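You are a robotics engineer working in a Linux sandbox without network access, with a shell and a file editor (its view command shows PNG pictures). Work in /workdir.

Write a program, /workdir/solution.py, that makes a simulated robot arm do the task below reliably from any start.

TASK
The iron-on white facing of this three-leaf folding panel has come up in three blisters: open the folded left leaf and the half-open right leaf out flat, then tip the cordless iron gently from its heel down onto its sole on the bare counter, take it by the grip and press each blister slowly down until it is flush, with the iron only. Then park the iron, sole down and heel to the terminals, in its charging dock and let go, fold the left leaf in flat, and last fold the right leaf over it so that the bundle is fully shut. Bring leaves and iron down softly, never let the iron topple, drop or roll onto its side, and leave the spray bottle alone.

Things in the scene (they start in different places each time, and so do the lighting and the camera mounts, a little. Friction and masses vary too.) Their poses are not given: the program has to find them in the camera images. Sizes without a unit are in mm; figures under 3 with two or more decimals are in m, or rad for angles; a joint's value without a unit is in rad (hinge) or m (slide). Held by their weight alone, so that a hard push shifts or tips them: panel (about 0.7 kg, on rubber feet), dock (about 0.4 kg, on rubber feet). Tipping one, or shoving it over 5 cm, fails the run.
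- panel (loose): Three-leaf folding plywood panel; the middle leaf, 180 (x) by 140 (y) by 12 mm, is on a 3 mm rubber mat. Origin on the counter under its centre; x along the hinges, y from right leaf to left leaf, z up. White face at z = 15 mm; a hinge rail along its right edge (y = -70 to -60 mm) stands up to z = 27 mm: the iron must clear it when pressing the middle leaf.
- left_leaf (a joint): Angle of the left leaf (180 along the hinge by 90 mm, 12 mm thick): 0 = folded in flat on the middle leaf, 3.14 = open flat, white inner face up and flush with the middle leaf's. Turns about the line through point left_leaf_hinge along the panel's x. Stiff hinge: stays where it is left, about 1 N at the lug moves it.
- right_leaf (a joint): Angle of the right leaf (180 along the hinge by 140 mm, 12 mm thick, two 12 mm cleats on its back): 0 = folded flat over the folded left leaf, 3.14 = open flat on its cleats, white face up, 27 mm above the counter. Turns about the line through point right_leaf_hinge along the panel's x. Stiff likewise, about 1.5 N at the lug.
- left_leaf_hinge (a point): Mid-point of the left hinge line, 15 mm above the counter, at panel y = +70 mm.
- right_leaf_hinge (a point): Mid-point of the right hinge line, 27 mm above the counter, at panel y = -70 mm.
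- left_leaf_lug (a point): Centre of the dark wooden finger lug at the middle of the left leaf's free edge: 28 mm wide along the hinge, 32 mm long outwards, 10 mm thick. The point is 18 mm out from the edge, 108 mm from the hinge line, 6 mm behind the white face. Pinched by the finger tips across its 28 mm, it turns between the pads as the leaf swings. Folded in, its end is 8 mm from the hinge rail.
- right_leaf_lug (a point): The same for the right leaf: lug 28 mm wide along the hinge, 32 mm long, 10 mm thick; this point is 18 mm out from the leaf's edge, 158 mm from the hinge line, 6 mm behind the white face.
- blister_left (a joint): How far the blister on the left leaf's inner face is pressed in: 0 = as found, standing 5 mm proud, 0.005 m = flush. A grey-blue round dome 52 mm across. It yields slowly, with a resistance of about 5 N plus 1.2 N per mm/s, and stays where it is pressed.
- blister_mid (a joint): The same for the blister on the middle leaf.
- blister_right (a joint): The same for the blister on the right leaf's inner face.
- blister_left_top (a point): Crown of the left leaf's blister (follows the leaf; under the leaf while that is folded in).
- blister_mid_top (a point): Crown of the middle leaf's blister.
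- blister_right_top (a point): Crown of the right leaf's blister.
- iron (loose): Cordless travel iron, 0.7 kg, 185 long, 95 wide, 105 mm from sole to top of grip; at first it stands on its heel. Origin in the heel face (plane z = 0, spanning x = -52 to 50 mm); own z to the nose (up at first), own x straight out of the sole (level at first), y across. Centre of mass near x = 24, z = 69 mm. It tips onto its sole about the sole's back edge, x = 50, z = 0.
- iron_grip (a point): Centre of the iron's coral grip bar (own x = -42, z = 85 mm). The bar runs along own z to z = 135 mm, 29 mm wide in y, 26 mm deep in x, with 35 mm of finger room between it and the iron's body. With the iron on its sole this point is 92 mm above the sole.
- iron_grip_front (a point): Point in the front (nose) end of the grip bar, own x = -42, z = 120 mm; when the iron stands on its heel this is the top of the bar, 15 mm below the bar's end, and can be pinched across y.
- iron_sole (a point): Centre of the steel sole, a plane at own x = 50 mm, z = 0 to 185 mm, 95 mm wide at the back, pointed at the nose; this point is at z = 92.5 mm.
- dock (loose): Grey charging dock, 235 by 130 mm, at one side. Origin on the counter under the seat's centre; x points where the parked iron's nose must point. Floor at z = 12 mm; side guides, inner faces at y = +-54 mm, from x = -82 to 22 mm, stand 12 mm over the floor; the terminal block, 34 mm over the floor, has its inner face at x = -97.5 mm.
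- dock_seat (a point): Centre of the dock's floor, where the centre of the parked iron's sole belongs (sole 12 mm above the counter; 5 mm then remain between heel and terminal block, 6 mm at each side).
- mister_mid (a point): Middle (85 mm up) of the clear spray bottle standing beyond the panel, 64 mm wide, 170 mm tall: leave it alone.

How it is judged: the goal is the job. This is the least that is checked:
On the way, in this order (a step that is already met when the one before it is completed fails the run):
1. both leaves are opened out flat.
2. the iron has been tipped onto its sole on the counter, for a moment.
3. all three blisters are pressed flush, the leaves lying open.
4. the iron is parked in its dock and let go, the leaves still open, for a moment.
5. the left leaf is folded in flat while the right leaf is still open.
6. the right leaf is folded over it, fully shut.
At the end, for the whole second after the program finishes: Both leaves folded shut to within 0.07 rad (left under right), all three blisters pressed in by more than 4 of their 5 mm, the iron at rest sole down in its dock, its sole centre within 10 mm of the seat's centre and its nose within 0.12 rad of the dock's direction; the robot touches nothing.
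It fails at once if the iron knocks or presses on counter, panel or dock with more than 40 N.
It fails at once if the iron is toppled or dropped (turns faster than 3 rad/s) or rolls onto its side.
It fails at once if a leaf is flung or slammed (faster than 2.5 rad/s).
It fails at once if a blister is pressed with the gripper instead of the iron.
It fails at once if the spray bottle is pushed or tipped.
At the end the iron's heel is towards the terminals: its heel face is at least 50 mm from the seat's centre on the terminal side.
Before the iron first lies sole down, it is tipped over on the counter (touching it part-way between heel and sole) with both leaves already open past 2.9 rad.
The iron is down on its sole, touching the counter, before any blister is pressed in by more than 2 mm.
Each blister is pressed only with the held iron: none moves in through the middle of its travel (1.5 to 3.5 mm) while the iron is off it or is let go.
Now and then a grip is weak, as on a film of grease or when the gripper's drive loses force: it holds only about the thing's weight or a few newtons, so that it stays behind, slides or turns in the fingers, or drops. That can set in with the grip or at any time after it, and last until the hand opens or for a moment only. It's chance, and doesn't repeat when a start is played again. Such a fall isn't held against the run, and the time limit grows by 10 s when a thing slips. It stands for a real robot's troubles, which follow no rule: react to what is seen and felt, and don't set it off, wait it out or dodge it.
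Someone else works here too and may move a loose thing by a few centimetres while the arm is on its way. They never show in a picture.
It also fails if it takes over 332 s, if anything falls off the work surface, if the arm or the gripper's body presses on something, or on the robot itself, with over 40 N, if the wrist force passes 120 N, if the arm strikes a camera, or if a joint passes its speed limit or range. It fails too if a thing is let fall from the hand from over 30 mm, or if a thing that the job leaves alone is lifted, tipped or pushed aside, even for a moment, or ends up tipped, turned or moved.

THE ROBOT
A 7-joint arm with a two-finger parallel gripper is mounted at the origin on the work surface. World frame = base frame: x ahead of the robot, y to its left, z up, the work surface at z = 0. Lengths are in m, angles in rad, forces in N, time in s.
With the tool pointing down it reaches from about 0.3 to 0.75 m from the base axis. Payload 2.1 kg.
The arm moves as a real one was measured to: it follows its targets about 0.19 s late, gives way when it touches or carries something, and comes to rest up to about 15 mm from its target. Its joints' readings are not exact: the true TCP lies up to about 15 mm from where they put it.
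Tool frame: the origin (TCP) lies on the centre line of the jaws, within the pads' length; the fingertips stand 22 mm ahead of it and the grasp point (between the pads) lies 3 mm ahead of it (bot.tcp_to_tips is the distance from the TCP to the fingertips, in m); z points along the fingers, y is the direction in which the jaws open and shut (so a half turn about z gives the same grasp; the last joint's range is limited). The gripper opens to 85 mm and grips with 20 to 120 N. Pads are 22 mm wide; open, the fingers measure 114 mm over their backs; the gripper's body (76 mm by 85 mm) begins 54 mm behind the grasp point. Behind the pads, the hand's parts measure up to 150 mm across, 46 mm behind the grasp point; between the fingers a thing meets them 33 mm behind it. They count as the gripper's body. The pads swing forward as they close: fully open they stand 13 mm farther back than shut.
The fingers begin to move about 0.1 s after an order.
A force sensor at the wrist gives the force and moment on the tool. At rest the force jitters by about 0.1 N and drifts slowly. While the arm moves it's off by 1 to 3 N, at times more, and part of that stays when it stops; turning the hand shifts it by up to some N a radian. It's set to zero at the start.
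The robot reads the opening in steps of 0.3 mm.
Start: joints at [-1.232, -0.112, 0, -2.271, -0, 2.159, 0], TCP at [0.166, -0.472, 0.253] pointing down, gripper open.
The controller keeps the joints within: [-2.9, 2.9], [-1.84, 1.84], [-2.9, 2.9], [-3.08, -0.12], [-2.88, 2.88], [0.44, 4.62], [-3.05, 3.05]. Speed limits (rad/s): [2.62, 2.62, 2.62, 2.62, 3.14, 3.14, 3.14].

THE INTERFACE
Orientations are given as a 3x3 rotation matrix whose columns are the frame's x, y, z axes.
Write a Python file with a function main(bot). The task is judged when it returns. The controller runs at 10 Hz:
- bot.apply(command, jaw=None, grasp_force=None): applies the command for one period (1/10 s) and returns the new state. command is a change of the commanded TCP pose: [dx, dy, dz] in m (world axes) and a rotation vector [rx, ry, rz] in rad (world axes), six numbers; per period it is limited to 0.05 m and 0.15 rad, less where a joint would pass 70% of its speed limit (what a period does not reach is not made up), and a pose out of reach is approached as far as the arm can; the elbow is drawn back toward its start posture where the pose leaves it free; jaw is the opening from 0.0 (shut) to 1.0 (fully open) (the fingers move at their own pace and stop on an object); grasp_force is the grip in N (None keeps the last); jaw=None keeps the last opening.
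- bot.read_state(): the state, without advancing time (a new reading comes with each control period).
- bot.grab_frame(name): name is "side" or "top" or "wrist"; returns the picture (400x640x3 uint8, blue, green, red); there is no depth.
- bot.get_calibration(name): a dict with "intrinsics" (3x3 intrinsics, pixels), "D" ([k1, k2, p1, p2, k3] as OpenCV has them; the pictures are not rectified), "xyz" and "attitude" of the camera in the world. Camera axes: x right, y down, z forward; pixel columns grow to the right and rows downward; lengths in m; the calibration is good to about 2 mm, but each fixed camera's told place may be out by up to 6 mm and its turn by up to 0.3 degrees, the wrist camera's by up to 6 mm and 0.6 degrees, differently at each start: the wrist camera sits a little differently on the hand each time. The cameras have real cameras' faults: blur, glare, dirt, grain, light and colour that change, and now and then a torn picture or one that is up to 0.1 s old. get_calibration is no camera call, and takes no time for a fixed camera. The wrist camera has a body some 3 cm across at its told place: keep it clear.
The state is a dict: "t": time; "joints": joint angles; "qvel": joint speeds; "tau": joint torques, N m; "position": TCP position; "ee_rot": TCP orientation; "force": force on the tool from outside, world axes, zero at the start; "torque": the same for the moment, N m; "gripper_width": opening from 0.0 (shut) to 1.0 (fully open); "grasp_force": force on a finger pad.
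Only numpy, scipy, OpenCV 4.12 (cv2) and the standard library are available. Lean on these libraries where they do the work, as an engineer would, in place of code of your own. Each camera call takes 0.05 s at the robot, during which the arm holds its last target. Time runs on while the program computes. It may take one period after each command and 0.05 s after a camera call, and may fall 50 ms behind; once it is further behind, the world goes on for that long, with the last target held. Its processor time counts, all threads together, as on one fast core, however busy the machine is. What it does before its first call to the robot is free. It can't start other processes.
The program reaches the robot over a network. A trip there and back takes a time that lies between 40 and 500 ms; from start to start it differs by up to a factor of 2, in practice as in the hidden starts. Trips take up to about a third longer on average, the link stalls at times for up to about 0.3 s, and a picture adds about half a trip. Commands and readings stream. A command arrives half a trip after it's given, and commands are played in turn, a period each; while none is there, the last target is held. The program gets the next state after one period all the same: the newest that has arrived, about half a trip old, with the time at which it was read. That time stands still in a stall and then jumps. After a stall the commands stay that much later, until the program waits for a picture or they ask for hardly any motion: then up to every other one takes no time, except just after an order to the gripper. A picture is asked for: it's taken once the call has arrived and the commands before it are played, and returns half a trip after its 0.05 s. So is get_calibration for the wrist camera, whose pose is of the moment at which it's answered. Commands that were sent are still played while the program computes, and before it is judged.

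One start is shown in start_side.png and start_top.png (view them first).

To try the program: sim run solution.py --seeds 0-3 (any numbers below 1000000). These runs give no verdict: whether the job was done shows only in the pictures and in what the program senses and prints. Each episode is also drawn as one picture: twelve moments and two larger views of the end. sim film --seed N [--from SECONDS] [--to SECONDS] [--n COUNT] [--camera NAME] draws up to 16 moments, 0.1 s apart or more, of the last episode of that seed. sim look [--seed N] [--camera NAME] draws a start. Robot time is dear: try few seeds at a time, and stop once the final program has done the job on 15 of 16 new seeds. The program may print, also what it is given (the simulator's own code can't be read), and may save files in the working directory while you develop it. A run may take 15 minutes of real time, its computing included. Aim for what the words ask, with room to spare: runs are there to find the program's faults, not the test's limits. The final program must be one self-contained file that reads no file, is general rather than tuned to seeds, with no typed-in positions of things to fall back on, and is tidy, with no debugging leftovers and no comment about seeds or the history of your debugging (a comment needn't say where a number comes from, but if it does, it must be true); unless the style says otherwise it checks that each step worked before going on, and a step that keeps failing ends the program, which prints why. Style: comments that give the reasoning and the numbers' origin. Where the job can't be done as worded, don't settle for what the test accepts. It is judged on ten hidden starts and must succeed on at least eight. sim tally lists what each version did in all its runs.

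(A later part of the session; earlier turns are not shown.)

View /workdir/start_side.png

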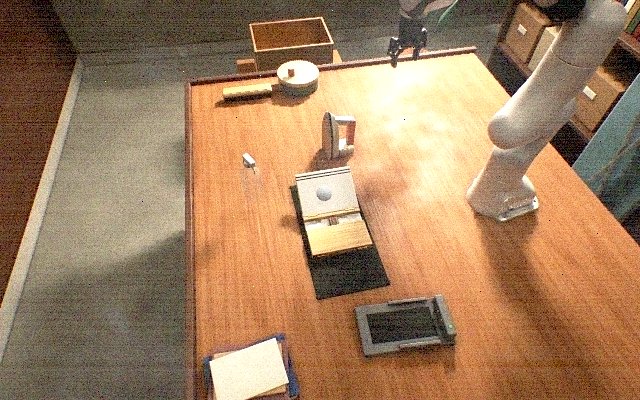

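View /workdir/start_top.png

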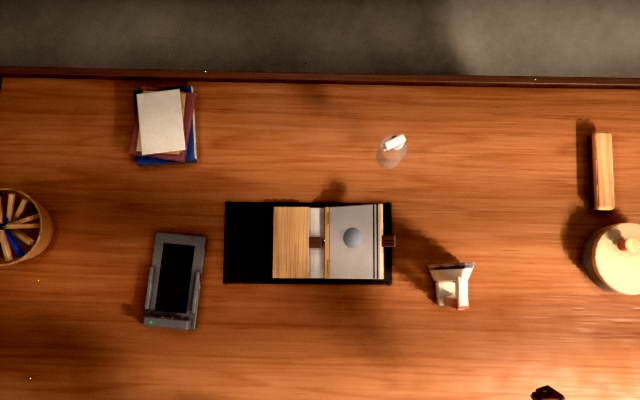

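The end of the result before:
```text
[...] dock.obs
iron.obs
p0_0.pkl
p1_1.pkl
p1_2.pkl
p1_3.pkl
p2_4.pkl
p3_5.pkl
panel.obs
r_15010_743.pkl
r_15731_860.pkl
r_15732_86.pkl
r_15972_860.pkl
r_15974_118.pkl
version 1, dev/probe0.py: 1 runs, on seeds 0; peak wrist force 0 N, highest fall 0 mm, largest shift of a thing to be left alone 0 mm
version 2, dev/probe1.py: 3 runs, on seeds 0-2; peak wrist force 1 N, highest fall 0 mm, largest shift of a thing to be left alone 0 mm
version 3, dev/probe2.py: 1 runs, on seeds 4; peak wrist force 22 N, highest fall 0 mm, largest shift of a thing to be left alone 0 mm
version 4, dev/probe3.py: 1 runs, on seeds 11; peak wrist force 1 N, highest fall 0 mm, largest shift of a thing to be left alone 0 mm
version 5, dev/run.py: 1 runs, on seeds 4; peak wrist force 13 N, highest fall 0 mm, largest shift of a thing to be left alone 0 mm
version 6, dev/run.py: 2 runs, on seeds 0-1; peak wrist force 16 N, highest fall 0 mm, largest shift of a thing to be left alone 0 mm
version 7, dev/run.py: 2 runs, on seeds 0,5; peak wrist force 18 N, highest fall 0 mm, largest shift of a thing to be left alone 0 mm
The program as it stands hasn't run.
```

```bash
cd /workdir && sed -n '/    def press(self, name)/,$p' solution.py; sim --help; sim run --help
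```

```bash
cd /workdir && python3 dev/show.py data/r_15974_118.pkl fits; python3 dev/show.py data/r_15974_118.pkl steps 0 300 1 | grep -n "pull" | awk 'NR%3==0'
```

```text
    def press(self, name):
        arm, panel, foot = self.arm, self.panel, self.blisters[name]
        if self.held is None:
            self.take_iron()
        # The nose stays over the mat, away from the bottle, and the side 14 mm off the rail.
        x = min(foot[0], 10 * MM)
        y = max(foot[1], 2 * MM) if name == 'middle' else foot[1]

        def over(height, sideways=y):
            return self.holding(panel.at([x, sideways, height]), panel.yaw)

        # Coming in line with the panel first keeps the nose from sweeping past the bottle.
        arm.move(over(CARRY, panel.own(self.held_iron().at(SOLE))[1]), over(CARRY), speed=0.13, limit=6)
        self.home_in(panel, lambda: over(CARRY), lambda: panel.at(foot))
        hanging = arm.state
        arm.move(over(foot[2] + 11 * MM), speed=0.03, limit=5)
        if not arm.touch([over(foot[2] - 8 * MM)], 0.007, 2, hanging['force']):
            raise Slip('the sole met nothing')
        crown = arm.pose[2, 3]
        self.bear_down(foot, hanging, over(foot[2] - 8 * MM)[2, 3])
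        high = arm.pose[2, 3] - over(foot[2])[2, 3]
        self.say(f'{name} blister sank {(crown - arm.pose[2, 3]) / MM:.1f} mm, '
                 f'sole {high / MM:+.1f} mm from where expected')
        if high > 7 * MM:
            raise Trouble('the sole did not come down on the facing')
        # Lying flat on the facing has shown how high and level the iron really hangs.
        iron = self.held_iron()
        iron.level(iron.at(GRIP))
        self.held = np.linalg.inv(arm.pose) @ raised(iron.pose, panel.at(foot)[2] - iron.at(SOLE)[2])
        self.proud.remove(name)
        arm.effort = HANGING
        arm.halt()
        self.lift_iron()

    def bear_down(self, foot, hanging, lowest):
        """Build up 19 N through the blister until the sole lies flat and has stopped sinking.

        That is nearly four times what the blister withstands and half of what is allowed. Raising
        it by 4 N/s sinks the blister at about 3 mm/s. A sole that rests on one edge would leave
        the blister proud, so the hand gives way until the centre of pressure is well inside it.
        """
        arm, centre = self.arm, self.panel.at(foot)
        push, twist, heights = np.zeros(3), np.zeros(3), deque(maxlen=6)
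        for _ in range(100):
            force = arm.force - hanging['force']
            sensor = carry(arm.pose, -Z * TCP)       # moments are reported about the last joint
            moment = arm.state['torque'] - hanging['torque'] - np.cross(centre - sensor, force)
            moment[2] = 0
            push = np.clip(push + np.clip(0.15 * (force - 19 * Z), -0.4, 0.8), [-8, -8, -28], [8, 8, 0])
            twist = np.clip(twist + 0.12 * (moment - np.clip(moment, -0.25, 0.25)), -2.5, 2.5)
            arm.effort = HANGING + np.r_[push, np.cross(centre - arm.pose[:3, 3], push) + twist]
            arm.step(arm.goal, free=False)
            heights.append(arm.pose[2, 3])
            if heights[-1] < lowest:
                raise Slip('the fingers slide down the grip')
            if force[2] > 16 and np.ptp(heights) < 0.3 * MM:
                _, across, along = self.held_iron().own(centre + np.cross(Z, moment) / force[2]) - SOLE
                self.say(f'cop {across / MM:.0f} {along / MM:.0f} {force.round(1)}')
                if abs(across) < 28 * MM and -65 * MM < along < 35 * MM:
                    return
        raise Trouble('the sole does not settle flat')

    def park(self):
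        arm, dock, iron = self.arm, self.dock, self.iron
        if self.held is None:
            self.take_iron()

        def over(forward, sideways, height):
            return self.holding(dock.at(SEAT + np.array([forward, sideways, height])), dock.yaw)

        # The iron hides most of what is under it, so the dock is first measured from beside it,
        # from a height that clears the terminal block.
        side = np.clip(dock.own(self.held_iron().at(SOLE))[1], -0.12, 0.12)
        arm.move(over(25 * MM, side, 45 * MM), speed=0.13, limit=6)
        arm.settle(8 * MM)
        self.locate(dock, self.check_hold())
        dock.level(dock.at(SEAT))
        self.home_in(dock, lambda: over(12 * MM, 0, 42 * MM), lambda: dock.at(SEAT))
        # 2 mm forward shares the room between the terminal block and the 10 mm allowed.
        seat = over(2 * MM, 0, 0)
        arm.move(raised(seat, 19 * MM), speed=0.04, limit=5)
        arm.settle(1.5 * MM, 3)
        hanging = arm.force
        arm.move(raised(seat, 7 * MM), speed=0.015, limit=4)
        landed = arm.touch([raised(seat, -18 * MM)], 0.009, IRON_WEIGHT, hanging)
        high = arm.pose[2, 3] - seat[2, 3]
        self.say(f'sole on the dock, {high / MM:+.1f} mm from where expected')
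        if high > 6.5 * MM:
            raise Trouble('the sole rides on a guide')
        if not landed:
            raise Slip('the sole was not felt to land')
        iron.pose = self.held_iron().pose
        self.let_go()
        self.check_parked()

    def check_parked(self):
        arm, dock, iron = self.arm, self.dock, self.iron
        arm.move(self.at_grip(GRIP, -0.085))
        arm.settle(10 * MM)
        view = self.locate(iron)
        view.hide_iron(iron.pose)
        self.locate(dock, view)
        off, turned = dock.own(iron.at(SOLE)) - SEAT, iron.yaw - dock.yaw
        self.say(f'sole {np.round(off / MM, 1)} mm from the seat, turned {turned:+.3f} rad')
        if np.linalg.norm(off[:2]) > 8 * MM or abs(turned) > 0.08:
            raise Trouble('the iron is not in its seat')

    def iron_blisters(self):
        """Press, park and look; once more if a blister still shows."""
        for _ in range(2):
            # Nearest first, so that the iron is not carried across a blister it could fall on.
            start = self.iron.at(SOLE)
            for name in sorted(self.proud, key=lambda n: np.linalg.norm(self.panel.at(self.blisters[n]) - start)):
                self.attempt(f'press the {name} blister', self.press, name)
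            self.attempt('park the iron', self.park)
            self.attempt('check the blisters', self.check_blisters)
            if not self.proud:
                return
            self.travel(self.at_grip(GRIP, -0.1))
        raise GiveUp(f'still proud after two rounds: {", ".join(self.proud)}')

    def run(self):
        self.attempt('calibrate the wrist camera', self.calibrate_wrist)
        self.attempt('find the things', self.find_things)
        # The right leaf opens first, so that it is out of the hand's way at the left lug.
        self.attempt('open the right leaf', self.turn_leaf, RIGHT, OPEN)
        self.attempt('open the left leaf', self.turn_leaf, LEFT, OPEN)
        self.attempt('find the blisters', self.find_blisters)
        self.attempt('tip the iron', self.tip_iron)
        self.iron_blisters()
        self.attempt('fold the left leaf', self.turn_leaf, LEFT, SHUT)
        self.attempt('fold the right leaf', self.turn_leaf, RIGHT, SHUT)
        self.attempt('check the bundle', self.check_leaves, SHUT)


def main(bot):
    job = Job(bot)
    try:
        job.run()
    except GiveUp as reason:
        job.say(f'stopped: {reason}')
        if job.held is not None:
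            job.put_down()
usage: sim [-h] {run,look,film,tally} ...

positional arguments:
  {run,look,film,tally}

options:
  -h, --help            show this help message and exit
usage: sim run [-h] [--seeds SEEDS] [--film] program

positional arguments:
  program

options:
  -h, --help     show this help message and exit
  --seeds SEEDS
  --film
```

```text
0 0.0 other 0.83 [-4.5 -1.   0.8] [-0. -0.] 0.0 [] calibrate_wrist<attempt<run<main
1 0.0 PANEL 0.9 [565.7  33.5   0. ] [0. 0.] -0.048 [0.   2.84] find_things<attempt<run<main
2 0.0 IRON 0.81 [422.8 329.8  -0. ] [-0.  0.] -0.171 [] find_things<attempt<run<main
3 0.0 DOCK 0.95 [ 417.4 -312.6   -0. ] [-0. -0.] -0.086 [] find_things<attempt<run<main
4 7.4 PANEL 0.83 [578.8  21.6   3.8] [0.012 0.025] -0.045 [0.015 2.823] locate<survey_panel<turn_leaf<attempt
5 11.8 PANEL 0.95 [570.   24.5   6. ] [-0.001 -0.001] -0.039 [0.015 2.875] locate<home_in<turn_leaf<attempt
6 22.5 PANEL 0.8 [572.7  25.3   5.3] [-0.004 -0.004] -0.037 [0.024 3.126] locate<home_in<turn_leaf<attempt
7 39.6 PANEL 0.9 [571.1  27.5   5.3] [0.008 0.004] -0.048 [3.135 3.137] locate<survey_panel<check_leaves<find_bl
8 42.6 IRON 0.8 [430.7 327.6   4.3] [-0.001 -0.002] -0.183 [] locate<tip_iron<attempt<run
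9 46.2 IRON 0.8 [426.3 336.7   1.5] [-0.004 -0.006] -0.166 [] locate<home_in<tip_iron<attempt
10 61.6 IRON 0.86 [475.2 327.5  53.1] [-0.002 -0.001] -0.171 [] locate<home_in<take_iron<press
11 70.6 PANEL 0.71 [573.8  32.2   4. ] [-0.002  0.001] -0.041 [3.144 3.129] locate<home_in<press<attempt
12 84.8 PANEL 0.89 [573.   33.9   2.7] [ 0.    -0.005] -0.043 [3.143 3.112] locate<home_in<press<attempt
13 95.3 PANEL 0.86 [569.2  30.    6.8] [-0.006 -0.006] -0.041 [3.142 3.135] locate<home_in<press<attempt
14 105.5 DOCK 0.95 [ 425.  -321.7    1.1] [-0.004 -0.001] -0.071 [] locate<park<attempt<iron_blisters
15 108.0 DOCK 0.97 [ 421.9 -322.     1.2] [-0.005  0.004] -0.078 [] locate<home_in<park<attempt
16 114.9 IRON 0.66 [ 332.  -313.6   66. ] [-0.009  0.017] -0.083 [] locate<check_parked<park<attempt
17 114.9 DOCK 1.0 [ 420.4 -321.4    2.1] [ 0.003 -0.001] -0.079 [] locate<check_parked<park<attempt
18 118.3 PANEL 0.91 [570.2  29.5   5.4] [0.001 0.   ] -0.047 [3.135 3.139] locate<survey_panel<check_leaves<check_b
19 122.4 PANEL 0.89 [573.8  33.1   4.8] [ 0.001 -0.001] -0.046 [3.137 3.139] locate<home_in<turn_leaf<attempt
20 143.6 PANEL 0.95 [568.2  27.4   7.3] [-0.008  0.004] -0.033 [0.    3.135] locate<home_in<turn_leaf<attempt
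21 166.1 PANEL 0.31 [561.   41.2   1.9] [-0.011  0.01 ] -0.048 [0.003 1.462] locate<survey_panel<turn_leaf<attempt
22 166.7 PANEL 0.87 [567.6 113.8   5.9] [-0.002 -0.   ] -0.049 [-0.012  2.023] locate<survey_panel<turn_leaf<attempt
23 171.3 PANEL 0.9 [568.  112.3   6. ] [-0.003 -0.002] -0.047 [-0.013  2.016] locate<home_in<turn_leaf<attempt
24 190.0 PANEL 0.35 [568.1 149.6   3.2] [-0.005  0.004] -0.055 [-0.01  1.43] locate<survey_panel<turn_leaf<attempt
25 190.6 PANEL 0.81 [570.2 204.2   5.6] [ 0.002 -0.001] -0.055 [-0.019  2.003] locate<survey_panel<turn_leaf<attempt
26 195.0 PANEL 0.84 [570.8 203.9   6.2] [-0.004 -0.002] -0.053 [0.001 1.995] locate<home_in<turn_leaf<attempt
27 207.6 PANEL 0.38 [570.1 249.6   2.5] [-0.005  0.007] -0.055 [0.007 1.33 ] locate<survey_panel<turn_leaf<attempt
28 208.2 PANEL 0.61 [573.1 294.3   6. ] [ 0.003 -0.   ] -0.056 [-0.024  1.811] locate<survey_panel<turn_leaf<attempt
29 212.4 PANEL 0.84 [573.2 294.6   6.9] [-0.004  0.   ] -0.052 [-0.027  1.799] locate<home_in<turn_leaf<attempt
30 227.9 PANEL 0.9 [573.9 352.3   5.8] [-0.009 -0.004] -0.054 [-0.026  0.019] locate<survey_panel<check_leaves<attempt
184:22.9 [569.5 -13.7  90.7] [-0.2  1.1 12.1] [-3. -1. -6.] [ 0.  -0.2  0.4] [-0.06  0.09  0.02] 55.8 0 move<close_on<pull<tur
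187:23.2 [570.  -15.5  80. ] [-1.1  0.9 16.5] [-2. -3. -4.] [-0.5 -0.6  0.7] [-0.06  0.08  0.02] 55.8 0 move<close_on<pull<tur
190:23.5 [570.6 -18.   64.1] [-0.6 -1.4  2.2] [-1.  0.  4.] [-0.1 -0.1 -0.1] [-0.07  0.08  0.02] 55.8 0 settle<close_on<pull<t
193:23.8 [572.3 -17.9  62.6] [ 1.1 -1.3  0.7] [-3. -1.  6.] [ 0.1 -0.8 -0.3] [-0.09  0.07  0.04] 55.8 0 settle<close_on<pull<t
196:24.1 [572.6 -17.3  62.8] [ 1.4 -0.7  2. ] [-5. -1.  8.] [ 0.2 -1.1  0. ] [-0.08  0.08  0.04] 55.8 0 move<close_on<pull<tur
199:24.4 [572.5 -18.   61.5] [ 1.3 -1.4 10.1] [-7. -1.  8.] [ 0.4 -0.8  0.1] [-0.07  0.08  0.03] 55.8 0 move<close_on<pull<tur
202:24.7 [571.9 -17.9  52.2] [ 0.7 -1.3  5.3] [-8. -0.  9.] [ 0.4 -0.3 -0.1] [-0.06  0.08  0.03] 55.8 0 move<close_on<pull<tur
205:25.0 [571.4 -16.8  47.2] [ 0.1 -0.1  0.2] [-4.  1.  3.] [ 0.3 -0.6  0.1] [-0.06  0.07  0.02] 55.8 0 settle<close_on<pull<t
208:25.3 [571.7 -16.3  47.3] [0.4 0.3 0.3] [ 0. -0. -4.] [ 0.3 -0.7 -0.1] [-0.07  0.06  0.03] 55.8 0 work_jaw<close_on<pull
211:25.6 [572.  -16.2  47.4] [0.7 0.4 0.4] [ 1. -1. -5.] [-1.  -0.5  0.5] [0.01 0.42 0.13] 26.8 24 work_jaw<close_on<pull
214:25.9 [571.9 -16.2  47.3] [ 0.7  0.3 -1. ] [ 0. -1. -5.] [-0.2 -0.9  0.4] [-0.1   0.22  0.12] 26.8 24 pull<turn_leaf<attempt
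217:26.2 [571.9 -16.2  47.3] [ 0.6 -0.5 -7.8] [ 0. -1. -6.] [ 0.3 -1.2 -0.9] [-0.24  0.11  0.17] 26.8 24 pull<turn_leaf<attempt
220:26.5 [571.9 -15.9  51.1] [  0.6  -2.7 -16.2] [ 2. -0. -9.] [ 0.8 -1.6 -3.3] [-0.66 -0.03  0.25] 26.8 24 pull<turn_leaf<attempt
223:26.8 [571.9 -12.7  61.6] [  0.3  -5.2 -21.8] [  6.   2. -13.] [-0.4 -2.3 -3.1] [-0.65  0.04  0.16] 26.8 24 pull<turn_leaf<attempt
226:27.1 [572.1  -6.7  78. ] [  0.1  -9.3 -23.5] [ 7.  2. -7.] [ 1.3 -1.9 -3.3] [-0.69 -0.02  0.1 ] 26.8 23 pull<turn_leaf<attempt
229:27.4 [572.3   3.8  96.9] [ -0.2 -13.8 -22.3] [ 6.  0. -1.] [ 1.6 -2.2 -3.5] [-0.64 -0.19  0.01] 26.8 22 pull<turn_leaf<attempt
232:27.7 [573.   18.8 115.4] [ -0.2 -18.  -18.6] [ 5.  1. -1.] [-0.2 -2.3 -2.5] [-0.62  0.1   0.05] 26.8 21 pull<turn_leaf<attempt
235:28.0 [573.9  37.1 130.9] [ -0.1 -21.1 -13.2] [ 4.  2. -1.] [ 0.2 -2.7 -0.7] [-0.78  0.11  0.02] 26.8 20 pull<turn_leaf<attempt
238:28.3 [574.9  58.  142.5] [  0.1 -21.2  -6.7] [ 5. -1. -2.] [ 0.9 -2.7 -0.4] [-0.81  0.09  0.02] 26.8 20 pull<turn_leaf<attempt
241:28.6 [575.9  78.7 149.2] [  0.5 -19.   -1.1] [ 6. -2. -3.] [-0.7 -3.4  1.1] [-0.94  0.13  0.04] 26.8 20 pull<turn_leaf<attempt
244:28.9 [576.8  97.  152.1] [  0.8 -14.7   2.9] [ 8. -7. -4.] [ 0.6 -3.   1. ] [-0.82 -0.03  0.05] 26.8 20 pull<turn_leaf<attempt
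247:29.2 [577.5 110.7 152.4] [ 1.2 -9.7  4.9] [ 9. -9. -4.] [ 0.8 -2.4  2.1] [-0.76  0.09  0.05] 26.5 20 pull<turn_leaf<attempt
250:29.5 [578.  119.3 151.8] [ 1.6 -3.9  5. ] [ 10. -10.  -4.] [ 0.5 -2.2  1.9] [-0.69  0.03  0.05] 26.5 20 pull<turn_leaf<attempt
253:29.8 [578.1 122.5 151.5] [ 1.7 -0.7  4.7] [ 10. -10.  -4.] [ 0.1 -2.2  2.3] [-0.64  0.08  0.04] 26.5 20 pull<turn_leaf<attempt
256:30.1 [577.4 123.9 149.8] [1.  0.7 3. ] [ 9. -7. -2.] [ 0.3 -0.2  0.1] [-0.09  0.09  0.02] 43.5 0 work_jaw<pull<turn_lea
1142:122.6 [576.5 206.4  76.8] [-2.2 -1.8  1.5] [-6. -1. -7.] [ 0.3 -0.5 -0.2] [-0.03  0.08  0.02] 55.8 0 move<close_on<pull<tur
1145:122.9 [579.2 206.7  75.9] [-1.4 -5.2 16.1] [-9. -5. -7.] [-0.1 -1.4  0.2] [-0.07  0.1   0.03] 55.8 0 move<close_on<pull<tur
1148:123.2 [581.2 210.6  60.7] [-0.9 -4.3 13.2] [-11.  -4.  -2.] [ 0.4 -0.4  0.2] [-0.04  0.08  0.02] 55.8 0 move<close_on<pull<tur
1151:123.5 [582.7 213.3  47.8] [ 0.5 -1.7  0.7] [-10.  -2.  -2.] [-0.2 -0.3 -0.3] [-0.04  0.1   0.02] 55.8 0 settle<close_on<pull<t
1154:123.8 [583.6 214.9  47.8] [ 1.5 -0.1  0.7] [-4. -2. -7.] [ 0.3 -0.5  0.2] [-0.04  0.08  0.02] 55.8 0 settle<close_on<pull<t
1157:124.1 [583.1 216.   47.8] [1.  1.  0.7] [5. 2. 0.] [-0.1 -0.6  0.3] [-0.06  0.12  0.02] 55.8 0 settle<close_on<pull<t
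1160:124.4 [583.6 214.7  47.7] [ 1.5 -0.3  4.1] [1. 1. 3.] [-0.3 -0.7  0.1] [-0.06  0.1   0.01] 55.8 0 move<close_on<pull<tur
1163:124.7 [583.8 214.5  44.3] [ 1.7 -0.5 10.4] [-5. -3.  7.] [-0.1 -0.5  0.5] [-0.04  0.11  0.01] 55.8 0 move<close_on<pull<tur
1166:125.0 [582.7 214.6  34.5] [ 0.6 -0.4  2.4] [-5. -1.  5.] [ 0.1 -0.4 -0.2] [-0.03  0.11 -0.  ] 55.8 0 settle<close_on<pull<t
1169:125.3 [582.3 215.3  32.4] [0.2 0.3 0.3] [ 1.  1. -4.] [ 0.2 -0.6 -0. ] [-0.06  0.1   0.01] 55.8 0 settle<close_on<pull<t
1172:125.6 [582.5 215.1  32.5] [0.4 0.1 0.4] [ 1.  0. -5.] [ 0.  -0.7 -0.3] [-0.05  0.09  0.02] 39.2 0 work_jaw<close_on<pull
1175:125.9 [583.1 215.1  32.7] [0.9 0.1 0.3] [-0. -2. -5.] [-1.  -1.2  2.7] [-0.25  0.44  0.15] 27.2 24 pull<turn_leaf<attempt
1178:126.2 [583.1 215.2  32.8] [ 0.9  0.1 -4.7] [-0. -2. -6.] [-0.8 -1.3  0.5] [-0.25  0.36  0.16] 27.2 24 pull<turn_leaf<attempt
1181:126.5 [583.1 215.2  34.2] [  1.    0.6 -14. ] [ 3. -0. -4.] [ 0.5 -1.8 -2.4] [-0.24 -0.08  0.12] 27.2 23 pull<turn_leaf<attempt
1184:126.8 [582.5 215.3  42.1] [  0.5   3.2 -21.8] [12.  4.  4.] [ 0.4 -1.4 -3.6] [-0.11 -0.16  0.13] 27.2 23 pull<turn_leaf<attempt
1187:127.1 [582.3 212.8  57.5] [  0.6   7.2 -25.1] [16.  8.  6.] [ 0.5 -1.8 -3.9] [-0.13 -0.1   0.12] 27.2 22 pull<turn_leaf<attempt
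1190:127.4 [581.9 206.8  76.5] [  0.6  12.4 -26. ] [17. 10.  6.] [ 0.1 -0.1 -3.5] [ 0.03 -0.05  0.09] 27.2 22 pull<turn_leaf<attempt
1193:127.7 [581.3 196.   96.4] [  0.8  17.6 -24.2] [17. 10.  6.] [-1.1 -0.6 -3.3] [0.23 0.04 0.09] 27.2 21 pull<turn_leaf<attempt
1196:128.0 [580.4 180.2 115.4] [  0.8  21.5 -19.6] [16. 10.  5.] [-0.3  0.8 -2.9] [0.43 0.14 0.07] 27.2 20 pull<turn_leaf<attempt
1199:128.3 [579.3 161.4 130.5] [  0.7  23.4 -13.7] [17. 10.  4.] [-0.6  1.  -1.9] [0.59 0.19 0.07] 27.2 20 pull<turn_leaf<attempt
1202:128.6 [578.2 141.9 140.9] [ 0.5 23.3 -7.8] [19.  8.  4.] [ 0.3  1.6 -1.7] [0.67 0.2  0.05] 27.2 20 pull<turn_leaf<attempt
1205:128.9 [577.2 123.9 146.8] [ 0.2 21.1 -3. ] [21.  6.  4.] [-0.8  1.8 -0.7] [0.76 0.27 0.07] 27.2 20 pull<turn_leaf<attempt
1208:129.2 [576.4 109.1 149.4] [-0.2 17.   0.2] [22.  5.  4.] [-0.4  1.8  0.4] [0.76 0.21 0.05] 27.2 20 pull<turn_leaf<attempt
1211:129.5 [575.8  98.9 150.2] [-0.5 11.8  1.6] [22.  6.  4.] [-0.8  1.8  1.6] [0.72 0.17 0.05] 27.2 20 pull<turn_leaf<attempt
1214:129.8 [575.6  94.6 150.3] [-0.7  7.9  1.7] [22.  6.  3.] [0.1 1.6 1. ] [0.71 0.12 0.  ] 26.8 20 pull<turn_leaf<attempt
1217:130.1 [575.5  94.2 150.2] [-0.8  7.4  1.6] [22.  6.  4.] [0.3 0.1 0.2] [0.04 0.03 0.01] 29.3 0 work_jaw<pull<turn_lea
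1220:130.4 [574.4  89.  148.4] [-1.9  2.3 -0.1] [22. 10. -0.] [-0.2 -0.5 -0.1] [-0.09  0.07  0.01] 55.8 0 work_jaw<pull<turn_lea
1351:144.0 [ 563.8 -194.6   88.5] [ 1.6  3.8 11.8] [ -0.  -3. -11.] [ 0.3 -0.1  0.4] [ 0.05 -0.02 -0.  ] 55.8 0 move<close_on<pull<tur
1354:144.3 [ 562.  -197.7   77.1] [ 1.2  5.9 16.2] [  4.  -1. -15.] [-0.1 -0.5  0.9] [ 0.03 -0.04 -0.01] 55.8 0 move<close_on<pull<tur
1357:144.6 [ 559.4 -202.5   60.4] [-1.1  2.2  2.6] [  6.   1. -12.] [ 0.4  0.1 -0.1] [ 0.01 -0.03 -0.  ] 55.8 0 settle<close_on<pull<t
1360:144.9 [ 559.7 -202.9   57.5] [-0.8  1.8 -0.2] [  6.  -1. -10.] [ 0.4 -0.  -0.1] [ 0.01 -0.03 -0.01] 55.8 0 settle<close_on<pull<t
1363:145.2 [ 561.6 -203.7   59.1] [1.1 1.  1.3] [ 3. -3. -4.] [ 0.3  0.  -0.3] [ 0.02 -0.04 -0.01] 55.8 0 settle<close_on<pull<t
1366:145.5 [ 561.3 -204.6   58.9] [0.9 0.1 1.1] [-1. -2.  2.] [ 0.6 -0.2  0.1] [ 0.02 -0.04 -0.02] 55.8 0 settle<close_on<pull<t
1369:145.8 [ 560.7 -205.1   58. ] [ 0.3 -0.4  0.3] [-1. -1.  1.] [-0.  -0.2  0.1] [ 0.01 -0.03 -0.01] 55.8 0 settle<close_on<pull<t
1372:146.1 [ 560.6 -204.7   57.5] [ 0.1 -0.   6.7] [ 1. -0.  1.] [-0.1 -0.1  0.3] [ 0.02 -0.04 -0.01] 55.8 0 move<close_on<pull<tur
1375:146.4 [ 561.1 -204.4   51.2] [0.6 0.3 8.2] [3. 0. 1.] [-0.1  0.1  0.2] [ 0.04 -0.02  0.01] 55.8 0 move<close_on<pull<tur
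1378:146.7 [ 561.6 -204.8   43. ] [ 1.2 -0.1  0.3] [3. 1. 1.] [ 0.5  0.1 -0.4] [ 0.   -0.02 -0.01] 55.8 0 settle<close_on<pull<t
1381:147.0 [ 561.9 -204.9   42.5] [ 1.4 -0.2 -0.2] [ 3. -0.  1.] [ 0.  -0.2 -0.4] [ 0.02 -0.01 -0.01] 55.8 0 settle<close_on<pull<t
1384:147.3 [ 562.  -205.    42.6] [ 1.5 -0.3 -0.2] [ 2. -0.  3.] [ 0.2 -0.1 -0.3] [-0.   -0.   -0.01] 55.8 0 settle<close_on<pull<t
1387:147.6 [ 561.9 -205.2   42.6] [ 1.5 -0.5 -0.2] [0. 0. 4.] [-0.1 -0.3 -0.3] [ 0.02 -0.01 -0.01] 55.8 0 settle<close_on<pull<t
1390:147.9 [ 561.9 -205.2   42.6] [ 1.5 -0.5 -0.2] [0. 0. 5.] [ 0.2 -0.3 -0.2] [ 0.01 -0.01 -0.01] 55.8 0 settle<close_on<pull<t
1393:148.2 [ 561.6 -205.1   42.2] [ 1.1 -0.4 -0.5] [0. 0. 4.] [ 0.   0.  -0.4] [ 0.02 -0.01 -0.01] 55.8 0 settle<close_on<pull<t
1396:148.5 [ 560.7 -204.8   41.3] [ 0.2 -0.1 -1.4] [-0.  1.  0.] [-0.1  0.  -0.4] [ 0.02  0.   -0.01] 55.8 0 settle<close_on<pull<t
1399:148.8 [ 560.4 -204.8   41.1] [-0.  -0.1 -1.6] [-1.  1. -1.] [ 0.1  0.  -0.1] [ 0.03 -0.03 -0.  ] 39.2 0 work_jaw<close_on<pull
1402:149.1 [ 560.3 -204.8   41.2] [-0.1 -0.1 -2. ] [-1.  1. -0.] [0.1 0.2 0.3] [ 0.12  0.02 -0.  ] 27.2 24 pull<turn_leaf<attempt
1405:149.4 [ 560.3 -204.8   41.3] [-0.1 -0.1 -9.1] [-1.  1. -0.] [ 1.1 -0.  -2. ] [ 0.02 -0.26 -0.01] 27.2 24 pull<turn_leaf<attempt
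1408:149.7 [ 560.4 -204.9   45.5] [ -0.1  -1.2 -20.5] [-4.  1.  0.] [ 0.7  1.1 -3.9] [-0.09 -0.22 -0.03] 27.2 24 pull<turn_leaf<attempt
1411:150.0 [ 560.2 -204.2   58.9] [ -0.5  -4.6 -29.6] [-10.   6.  -1.] [ 0.8  1.  -4.3] [ 0.05 -0.14  0.03] 27.2 24 pull<turn_leaf<attempt
1414:150.3 [ 560.3 -200.    82.6] [ -0.7 -10.1 -32.9] [-13.   9.  -1.] [ 0.2 -0.2 -4.6] [-0.07 -0.06 -0.02] 27.2 24 pull<turn_leaf<attempt
1417:150.6 [ 560.6 -190.2  110.1] [ -0.9 -17.1 -33.7] [-12.  10.  -1.] [-0.2 -1.1 -4.2] [-0.31  0.   -0.03] 27.2 24 pull<turn_leaf<attempt
1420:150.9 [ 561.3 -173.3  138.8] [ -1.  -23.8 -30.8] [-13.  11.  -2.] [ 0.7 -1.1 -3.7] [-0.41  0.   -0.06] 27.2 23 pull<turn_leaf<attempt
1423:151.2 [ 562.4 -149.5  164.9] [ -0.8 -28.7 -24.8] [-14.  10.  -2.] [ 0.1 -0.7 -4.7] [-0.61 -0.03 -0.05] 27.2 23 pull<turn_leaf<attempt
1426:151.5 [ 563.6 -120.5  184.8] [ -0.7 -30.  -17.7] [-15.   9.  -1.] [-0.2 -1.7 -3.4] [-0.51 -0.14 -0.02] 27.2 22 pull<turn_leaf<attempt
1429:151.8 [563.4 -88.9 194.6] [ -1.7 -26.5 -13.9] [-14.  12.  -1.] [ 0.6 -1.6 -4.7] [-0.4  -0.16 -0.05] 27.2 22 pull<turn_leaf<attempt
1432:152.1 [563.6 -60.9 199. ] [ -2.4 -21.3 -10.7] [-14.  14.  -0.] [-0.5 -0.5 -4.6] [-0.34 -0.15 -0.03] 27.2 22 pull<turn_leaf<attempt
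1435:152.4 [563.6 -39.6 199.7] [ -2.8 -15.4  -9. ] [-15.  14.  -1.] [ 0.1 -1.2 -5. ] [-0.33 -0.17 -0.05] 27.2 22 pull<turn_leaf<attempt
1438:152.7 [563.4 -25.9 198.7] [-3.3 -8.9 -8.9] [-16.  16.  -2.] [-0.  -0.5 -4.6] [-0.27 -0.22 -0.05] 27.2 22 pull<turn_leaf<attempt
1441:153.0 [563.1 -19.9 198.2] [-3.6 -3.5 -9.3] [-16.  17.  -3.] [ 0.2 -0.8 -4.3] [-0.27 -0.24 -0.07] 27.2 22 pull<turn_leaf<attempt
1444:153.3 [563.1 -19.3 198.2] [-3.6 -2.8 -9.4] [-16.  17.  -3.] [ 0.2 -0.7 -0.5] [-0.03 -0.05 -0.01] 29.6 0 work_jaw<pull<turn_lea
1447:153.6 [564.7 -17.1 204.5] [-2.  -0.6 -3. ] [-17.   5.   1.] [-0.1  0.1  0.5] [ 0.04 -0.01 -0.  ] 55.8 0 work_jaw<pull<turn_lea
1607:171.7 [560.7 -31.  234.3] [-0.4  1.  12. ] [ 1.  1. -4.] [0.1 0.2 0.5] [ 0.02 -0.05 -0.01] 55.8 0 move<close_on<pull<tur
1610:172.0 [560.2 -31.8 222.3] [-1.2  1.3 14.7] [ 3. -1.  0.] [0.3 0.1 0.5] [ 0.03 -0.02 -0.  ] 55.8 0 move<close_on<pull<tur
1613:172.3 [560.5 -32.8 207.3] [-1.   0.4  1.1] [4. 2. 2.] [-0.1 -0.5 -0.1] [ 0.01 -0.04 -0.01] 55.8 0 settle<close_on<pull<t
1616:172.6 [561.1 -32.7 206.1] [-0.4  0.5  1.1] [4. 1. 2.] [-0.2 -0.1  0.1] [ 0.01 -0.01 -0.01] 55.8 0 move<close_on<pull<tur
1619:172.9 [561.5 -32.6 205.6] [0.  0.7 9.9] [ 4. -2.  3.] [ 0.1 -0.2  0.6] [ 0.02 -0.03 -0.  ] 55.8 0 move<close_on<pull<tur
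1622:173.2 [561.  -32.7 196.9] [-0.5  0.6  5.6] [ 4. -1.  3.] [-0.3  0.4  0.4] [ 0.03 -0.02 -0.  ] 55.8 0 move<close_on<pull<tur
1625:173.5 [561.  -32.8 191.7] [-0.5  0.5  0.5] [4. 1. 3.] [-0.  -0.1  0.1] [ 0.01 -0.03 -0.01] 55.8 0 settle<close_on<pull<t
1628:173.8 [561.3 -32.6 191.8] [-0.1  0.6  0.6] [ 4. -0.  2.] [-0.  -0.1 -0.1] [ 0.01 -0.02 -0.  ] 53.7 0 work_jaw<close_on<pull
1631:174.1 [561.7 -32.7 192. ] [0.2 0.5 0.7] [ 5. -2.  1.] [-1.  -0.4  1.2] [-0.    0.37  0.02] 27.2 24 work_jaw<close_on<pull
1634:174.4 [561.7 -32.6 192. ] [-0.  -5.  -2.1] [ 5. -2. -0.] [-0.8 -2.2  1.2] [-0.43  0.38  0.09] 27.2 24 pull<turn_leaf<attempt
1637:174.7 [562.  -28.3 194.1] [ -0.5 -16.8  -6.6] [-3. -0.  1.] [-0.5 -3.  -0.4] [-0.91  0.22  0.02] 27.2 24 pull<turn_leaf<attempt
1640:175.0 [562.3 -11.1 195.7] [ -1.4 -23.  -11.3] [-4.  4. -0.] [ 0.  -0.8 -4.3] [-0.38 -0.14 -0.03] 27.2 23 pull<turn_leaf<attempt
1643:175.3 [563.1  16.6 198.6] [ -1.7 -20.5 -11.1] [-2.  7.  1.] [-0.4  0.  -4.5] [-0.39 -0.13 -0.04] 27.2 23 pull<turn_leaf<attempt
1646:175.6 [563.4  40.4 201.8] [ -2.4 -16.8  -7.2] [-3.  7.  1.] [-0.2 -0.5 -5.1] [-0.4  -0.08 -0.03] 27.2 23 pull<turn_leaf<attempt
1649:175.9 [563.7  59.1 200.9] [-2.5 -8.4 -6.8] [-4.  8.  0.] [ 0.2 -0.5 -4.8] [-0.37 -0.12 -0.03] 27.2 23 pull<turn_leaf<attempt
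1652:176.2 [564.4  67.5 199.7] [-1.9 -0.7 -8. ] [-4.  9. -0.] [ 0.3 -0.5 -4.4] [-0.35 -0.14 -0.03] 27.2 23 pull<turn_leaf<attempt
1655:176.5 [564.5  68.1 199.6] [-1.7 -0.1 -8. ] [-4.  9.  0.] [-0.4 -0.7 -0.7] [-0.03 -0.03  0.  ] 29.6 0 work_jaw<pull<turn_lea
1658:176.8 [570.6  71.  206.3] [ 4.4  2.8 -1.3] [-2. -6.  2.] [ 0.4 -0.2  0.2] [ 0.03 -0.03 -0.01] 55.8 0 work_jaw<pull<turn_lea
1822:195.4 [562.7  62.8 236.3] [-0.3  0.4 12.5] [-0.  2. -1.] [ 0.4 -0.1  0.1] [ 0.02 -0.02 -0.  ] 55.8 0 move<close_on<pull<tur
1825:195.7 [562.2  62.  224.2] [-1.3  0.6 15. ] [ 0. -0. -2.] [ 0.7 -1.2  0.1] [ 0.02 -0.03 -0.01] 55.8 0 move<close_on<pull<tur
1828:196.0 [562.6  60.9 209.2] [-1.  -0.4  1.3] [-0.  3.  0.] [ 1.  -0.   0.1] [ 0.03 -0.04 -0.01] 55.8 0 settle<close_on<pull<t
1831:196.3 [563.2  61.2 208.1] [-0.4 -0.1  1.4] [0. 1. 1.] [ 0.2 -0.2  0.4] [ 0.02 -0.05 -0.01] 55.8 0 move<close_on<pull<tur
1834:196.6 [563.5  61.4 207.5] [-0.1  0.1 10.1] [ 1. -1.  1.] [ 0.4 -0.2  0.1] [ 0.03 -0.03  0.  ] 55.8 0 move<close_on<pull<tur
1837:196.9 [563.   61.3 198.5] [-0.6 -0.1  5.6] [ 1. -0.  1.] [-0.3 -0.1  0.5] [ 0.03 -0.01  0.01] 55.8 0 move<close_on<pull<tur
1840:197.2 [563.1  61.2 193.6] [-0.5 -0.1  0.7] [1. 2. 1.] [0.4 0.2 0.1] [ 0.04 -0.04  0.  ] 55.8 0 settle<close_on<pull<t
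1843:197.5 [563.4  61.4 193.8] [-0.2  0.1  0.8] [1. 0. 2.] [ 0.1 -0.   0. ] [ 0.03 -0.03 -0.  ] 53.7 0 work_jaw<close_on<pull
1846:197.8 [563.7  61.3 193.9] [ 0.1 -0.   1. ] [ 1. -1.  1.] [-1.3 -0.3  1.5] [-0.05  0.45  0.02] 27.2 24 work_jaw<close_on<pull
1849:198.1 [563.7  61.4 193.9] [-0.2 -5.4 -1.7] [ 1. -1.  1.] [-1.5 -1.8  1.6] [-0.41  0.42  0.01] 27.2 24 pull<turn_leaf<attempt
1852:198.4 [564.   65.8 196. ] [ -0.8 -16.7  -5.6] [-3.  1.  2.] [-0.1 -2.9 -0.7] [-0.94  0.09 -0.01] 27.2 24 pull<turn_leaf<attempt
1855:198.7 [561.9  83.1 197.8] [ -4.  -22.1  -9.6] [-3.  4.  1.] [-0.3 -1.1 -4.9] [-0.41 -0.16 -0.05] 27.2 23 pull<turn_leaf<attempt
1858:199.0 [562.9 108.9 200.5] [ -4.3 -20.6  -9.3] [-2.  7.  3.] [ 0.6 -0.3 -4.9] [-0.38 -0.11 -0.  ] 27.2 23 pull<turn_leaf<attempt
1861:199.3 [564.7 132.3 201.9] [ -3.5 -16.8  -7.2] [-3.  7.  3.] [-0.3 -0.9 -5.7] [-0.44 -0.13 -0.04] 27.2 23 pull<turn_leaf<attempt
1864:199.6 [565.7 150.3 201. ] [-3.  -8.7 -6.9] [-3.  7.  3.] [ 0.2 -1.  -4.7] [-0.38 -0.11 -0.04] 27.2 23 pull<turn_leaf<attempt
1867:199.9 [566.8 158.8 199.5] [-2.  -0.8 -8.2] [-3.  8.  3.] [ 0.2 -0.6 -4.8] [-0.34 -0.12 -0.02] 27.2 23 pull<turn_leaf<attempt
1870:200.2 [567.  159.4 199.5] [-1.8 -0.2 -8.2] [-3.  8.  3.] [ 0.  -0.3 -0.9] [-0.02 -0.06 -0.01] 29.6 0 work_jaw<pull<turn_lea
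1873:200.5 [572.2 163.  206.8] [ 3.4  3.3 -0.9] [-0. -4.  4.] [0.3 0.1 0.2] [ 0.03 -0.05 -0.01] 55.8 0 work_jaw<pull<turn_lea
1973:212.8 [565.2 181.6 245.2] [-1.8 -0.1  9.9] [-5. -1.  2.] [ 0.5 -0.3  0.1] [ 0.02 -0.04 -0.01] 55.8 0 move<close_on<pull<tur
1976:213.1 [566.5 181.6 234.1] [-0.9  0.1 13. ] [-4. -3.  1.] [-0.3  0.   0.7] [ 0.02 -0.03 -0.02] 55.8 0 move<close_on<pull<tur
1979:213.4 [567.3 180.1 218.9] [-0.1 -1.3 -1.1] [-5.  1.  3.] [ 0.1 -0.2 -0.6] [ 0.03 -0.03 -0.  ] 55.8 0 settle<close_on<pull<t
1982:213.7 [567.8 180.2 218. ] [ 0.4 -1.3 -0.8] [-4. -0.  3.] [ 0.2 -0.1  0.3] [ 0.04 -0.04 -0.01] 55.8 0 move<close_on<pull<tur
1985:214.0 [567.8 181.  217.5] [ 0.4 -0.5  8.1] [-0. -1. -0.] [-0.3  0.   0.6] [ 0.04 -0.04  0.  ] 55.8 0 move<close_on<pull<tur
1988:214.3 [567.  181.  209.1] [-0.4 -0.5  4.2] [ 1. -1. -1.] [0.4 0.1 0.3] [ 0.04 -0.03  0.  ] 55.8 0 move<close_on<pull<tur
1991:214.6 [566.9 181.1 204.1] [-0.5 -0.4 -0.8] [ 1.  1. -0.] [ 0.1  0.3 -0. ] [ 0.04 -0.03  0.01] 55.8 0 settle<close_on<pull<t
1994:214.9 [567.1 181.4 204.2] [-0.3 -0.1 -0.8] [ 1.  1. -0.] [ 0.4  0.3 -0.2] [ 0.03 -0.03 -0.  ] 53.7 0 work_jaw<close_on<pull
1997:215.2 [567.7 181.4 204.5] [ 0.3 -0.  -0.4] [ 2. -2. -0.] [-0.8 -0.4  1.8] [-0.14  0.44  0.  ] 27.2 24 work_jaw<close_on<pull
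2000:215.5 [567.7 181.5 204.5] [ 0.  -5.6 -1.9] [ 2. -2. -0.] [-0.7 -1.4  1.5] [-0.41  0.37 -0.01] 27.2 24 pull<turn_leaf<attempt
2003:215.8 [567.9 185.5 205.6] [ -0.6 -16.9  -3.6] [ 3.  0. -1.] [ 0.5 -3.  -0.6] [-1.01 -0.12 -0.01] 27.2 24 pull<turn_leaf<attempt
2006:216.1 [567.9 199.5 206. ] [ -1.6 -23.   -4.6] [ 2.  4. -1.] [ 0.1 -2.3 -2.3] [-0.82 -0.17 -0.02] 27.2 24 pull<turn_leaf<attempt
2009:216.4 [568.  221.6 206. ] [ -2.4 -18.6  -3.8] [3. 4. 0.] [-0.7 -1.5 -2.1] [-0.76 -0.15 -0.  ] 27.2 24 pull<turn_leaf<attempt
2012:216.7 [569.1 237.5 206.1] [ -1.8 -12.   -2.5] [1. 4. 1.] [-0.4 -1.9 -1.2] [-0.9  -0.08 -0.  ] 27.2 24 pull<turn_leaf<attempt
2015:217.0 [570.2 244.7 206.1] [-0.8 -5.5 -2.4] [0. 4. 1.] [-0.8 -2.6 -0.6] [-0.94 -0.03  0.01] 27.2 24 pull<turn_leaf<attempt
2018:217.3 [570.3 245.3 206. ] [-0.7 -4.9 -2.4] [0. 4. 1.] [ 0.6 -0.5  0.2] [-0.04 -0.12  0.  ] 29.6 0 work_jaw<pull<turn_lea
2021:217.6 [571.4 251.  209.3] [0.4 0.8 0.8] [ 3. -2.  3.] [-0.2  0.1 -0. ] [ 0.03 -0.01 -0.  ] 55.8 0 work_jaw<pull<turn_lea
```

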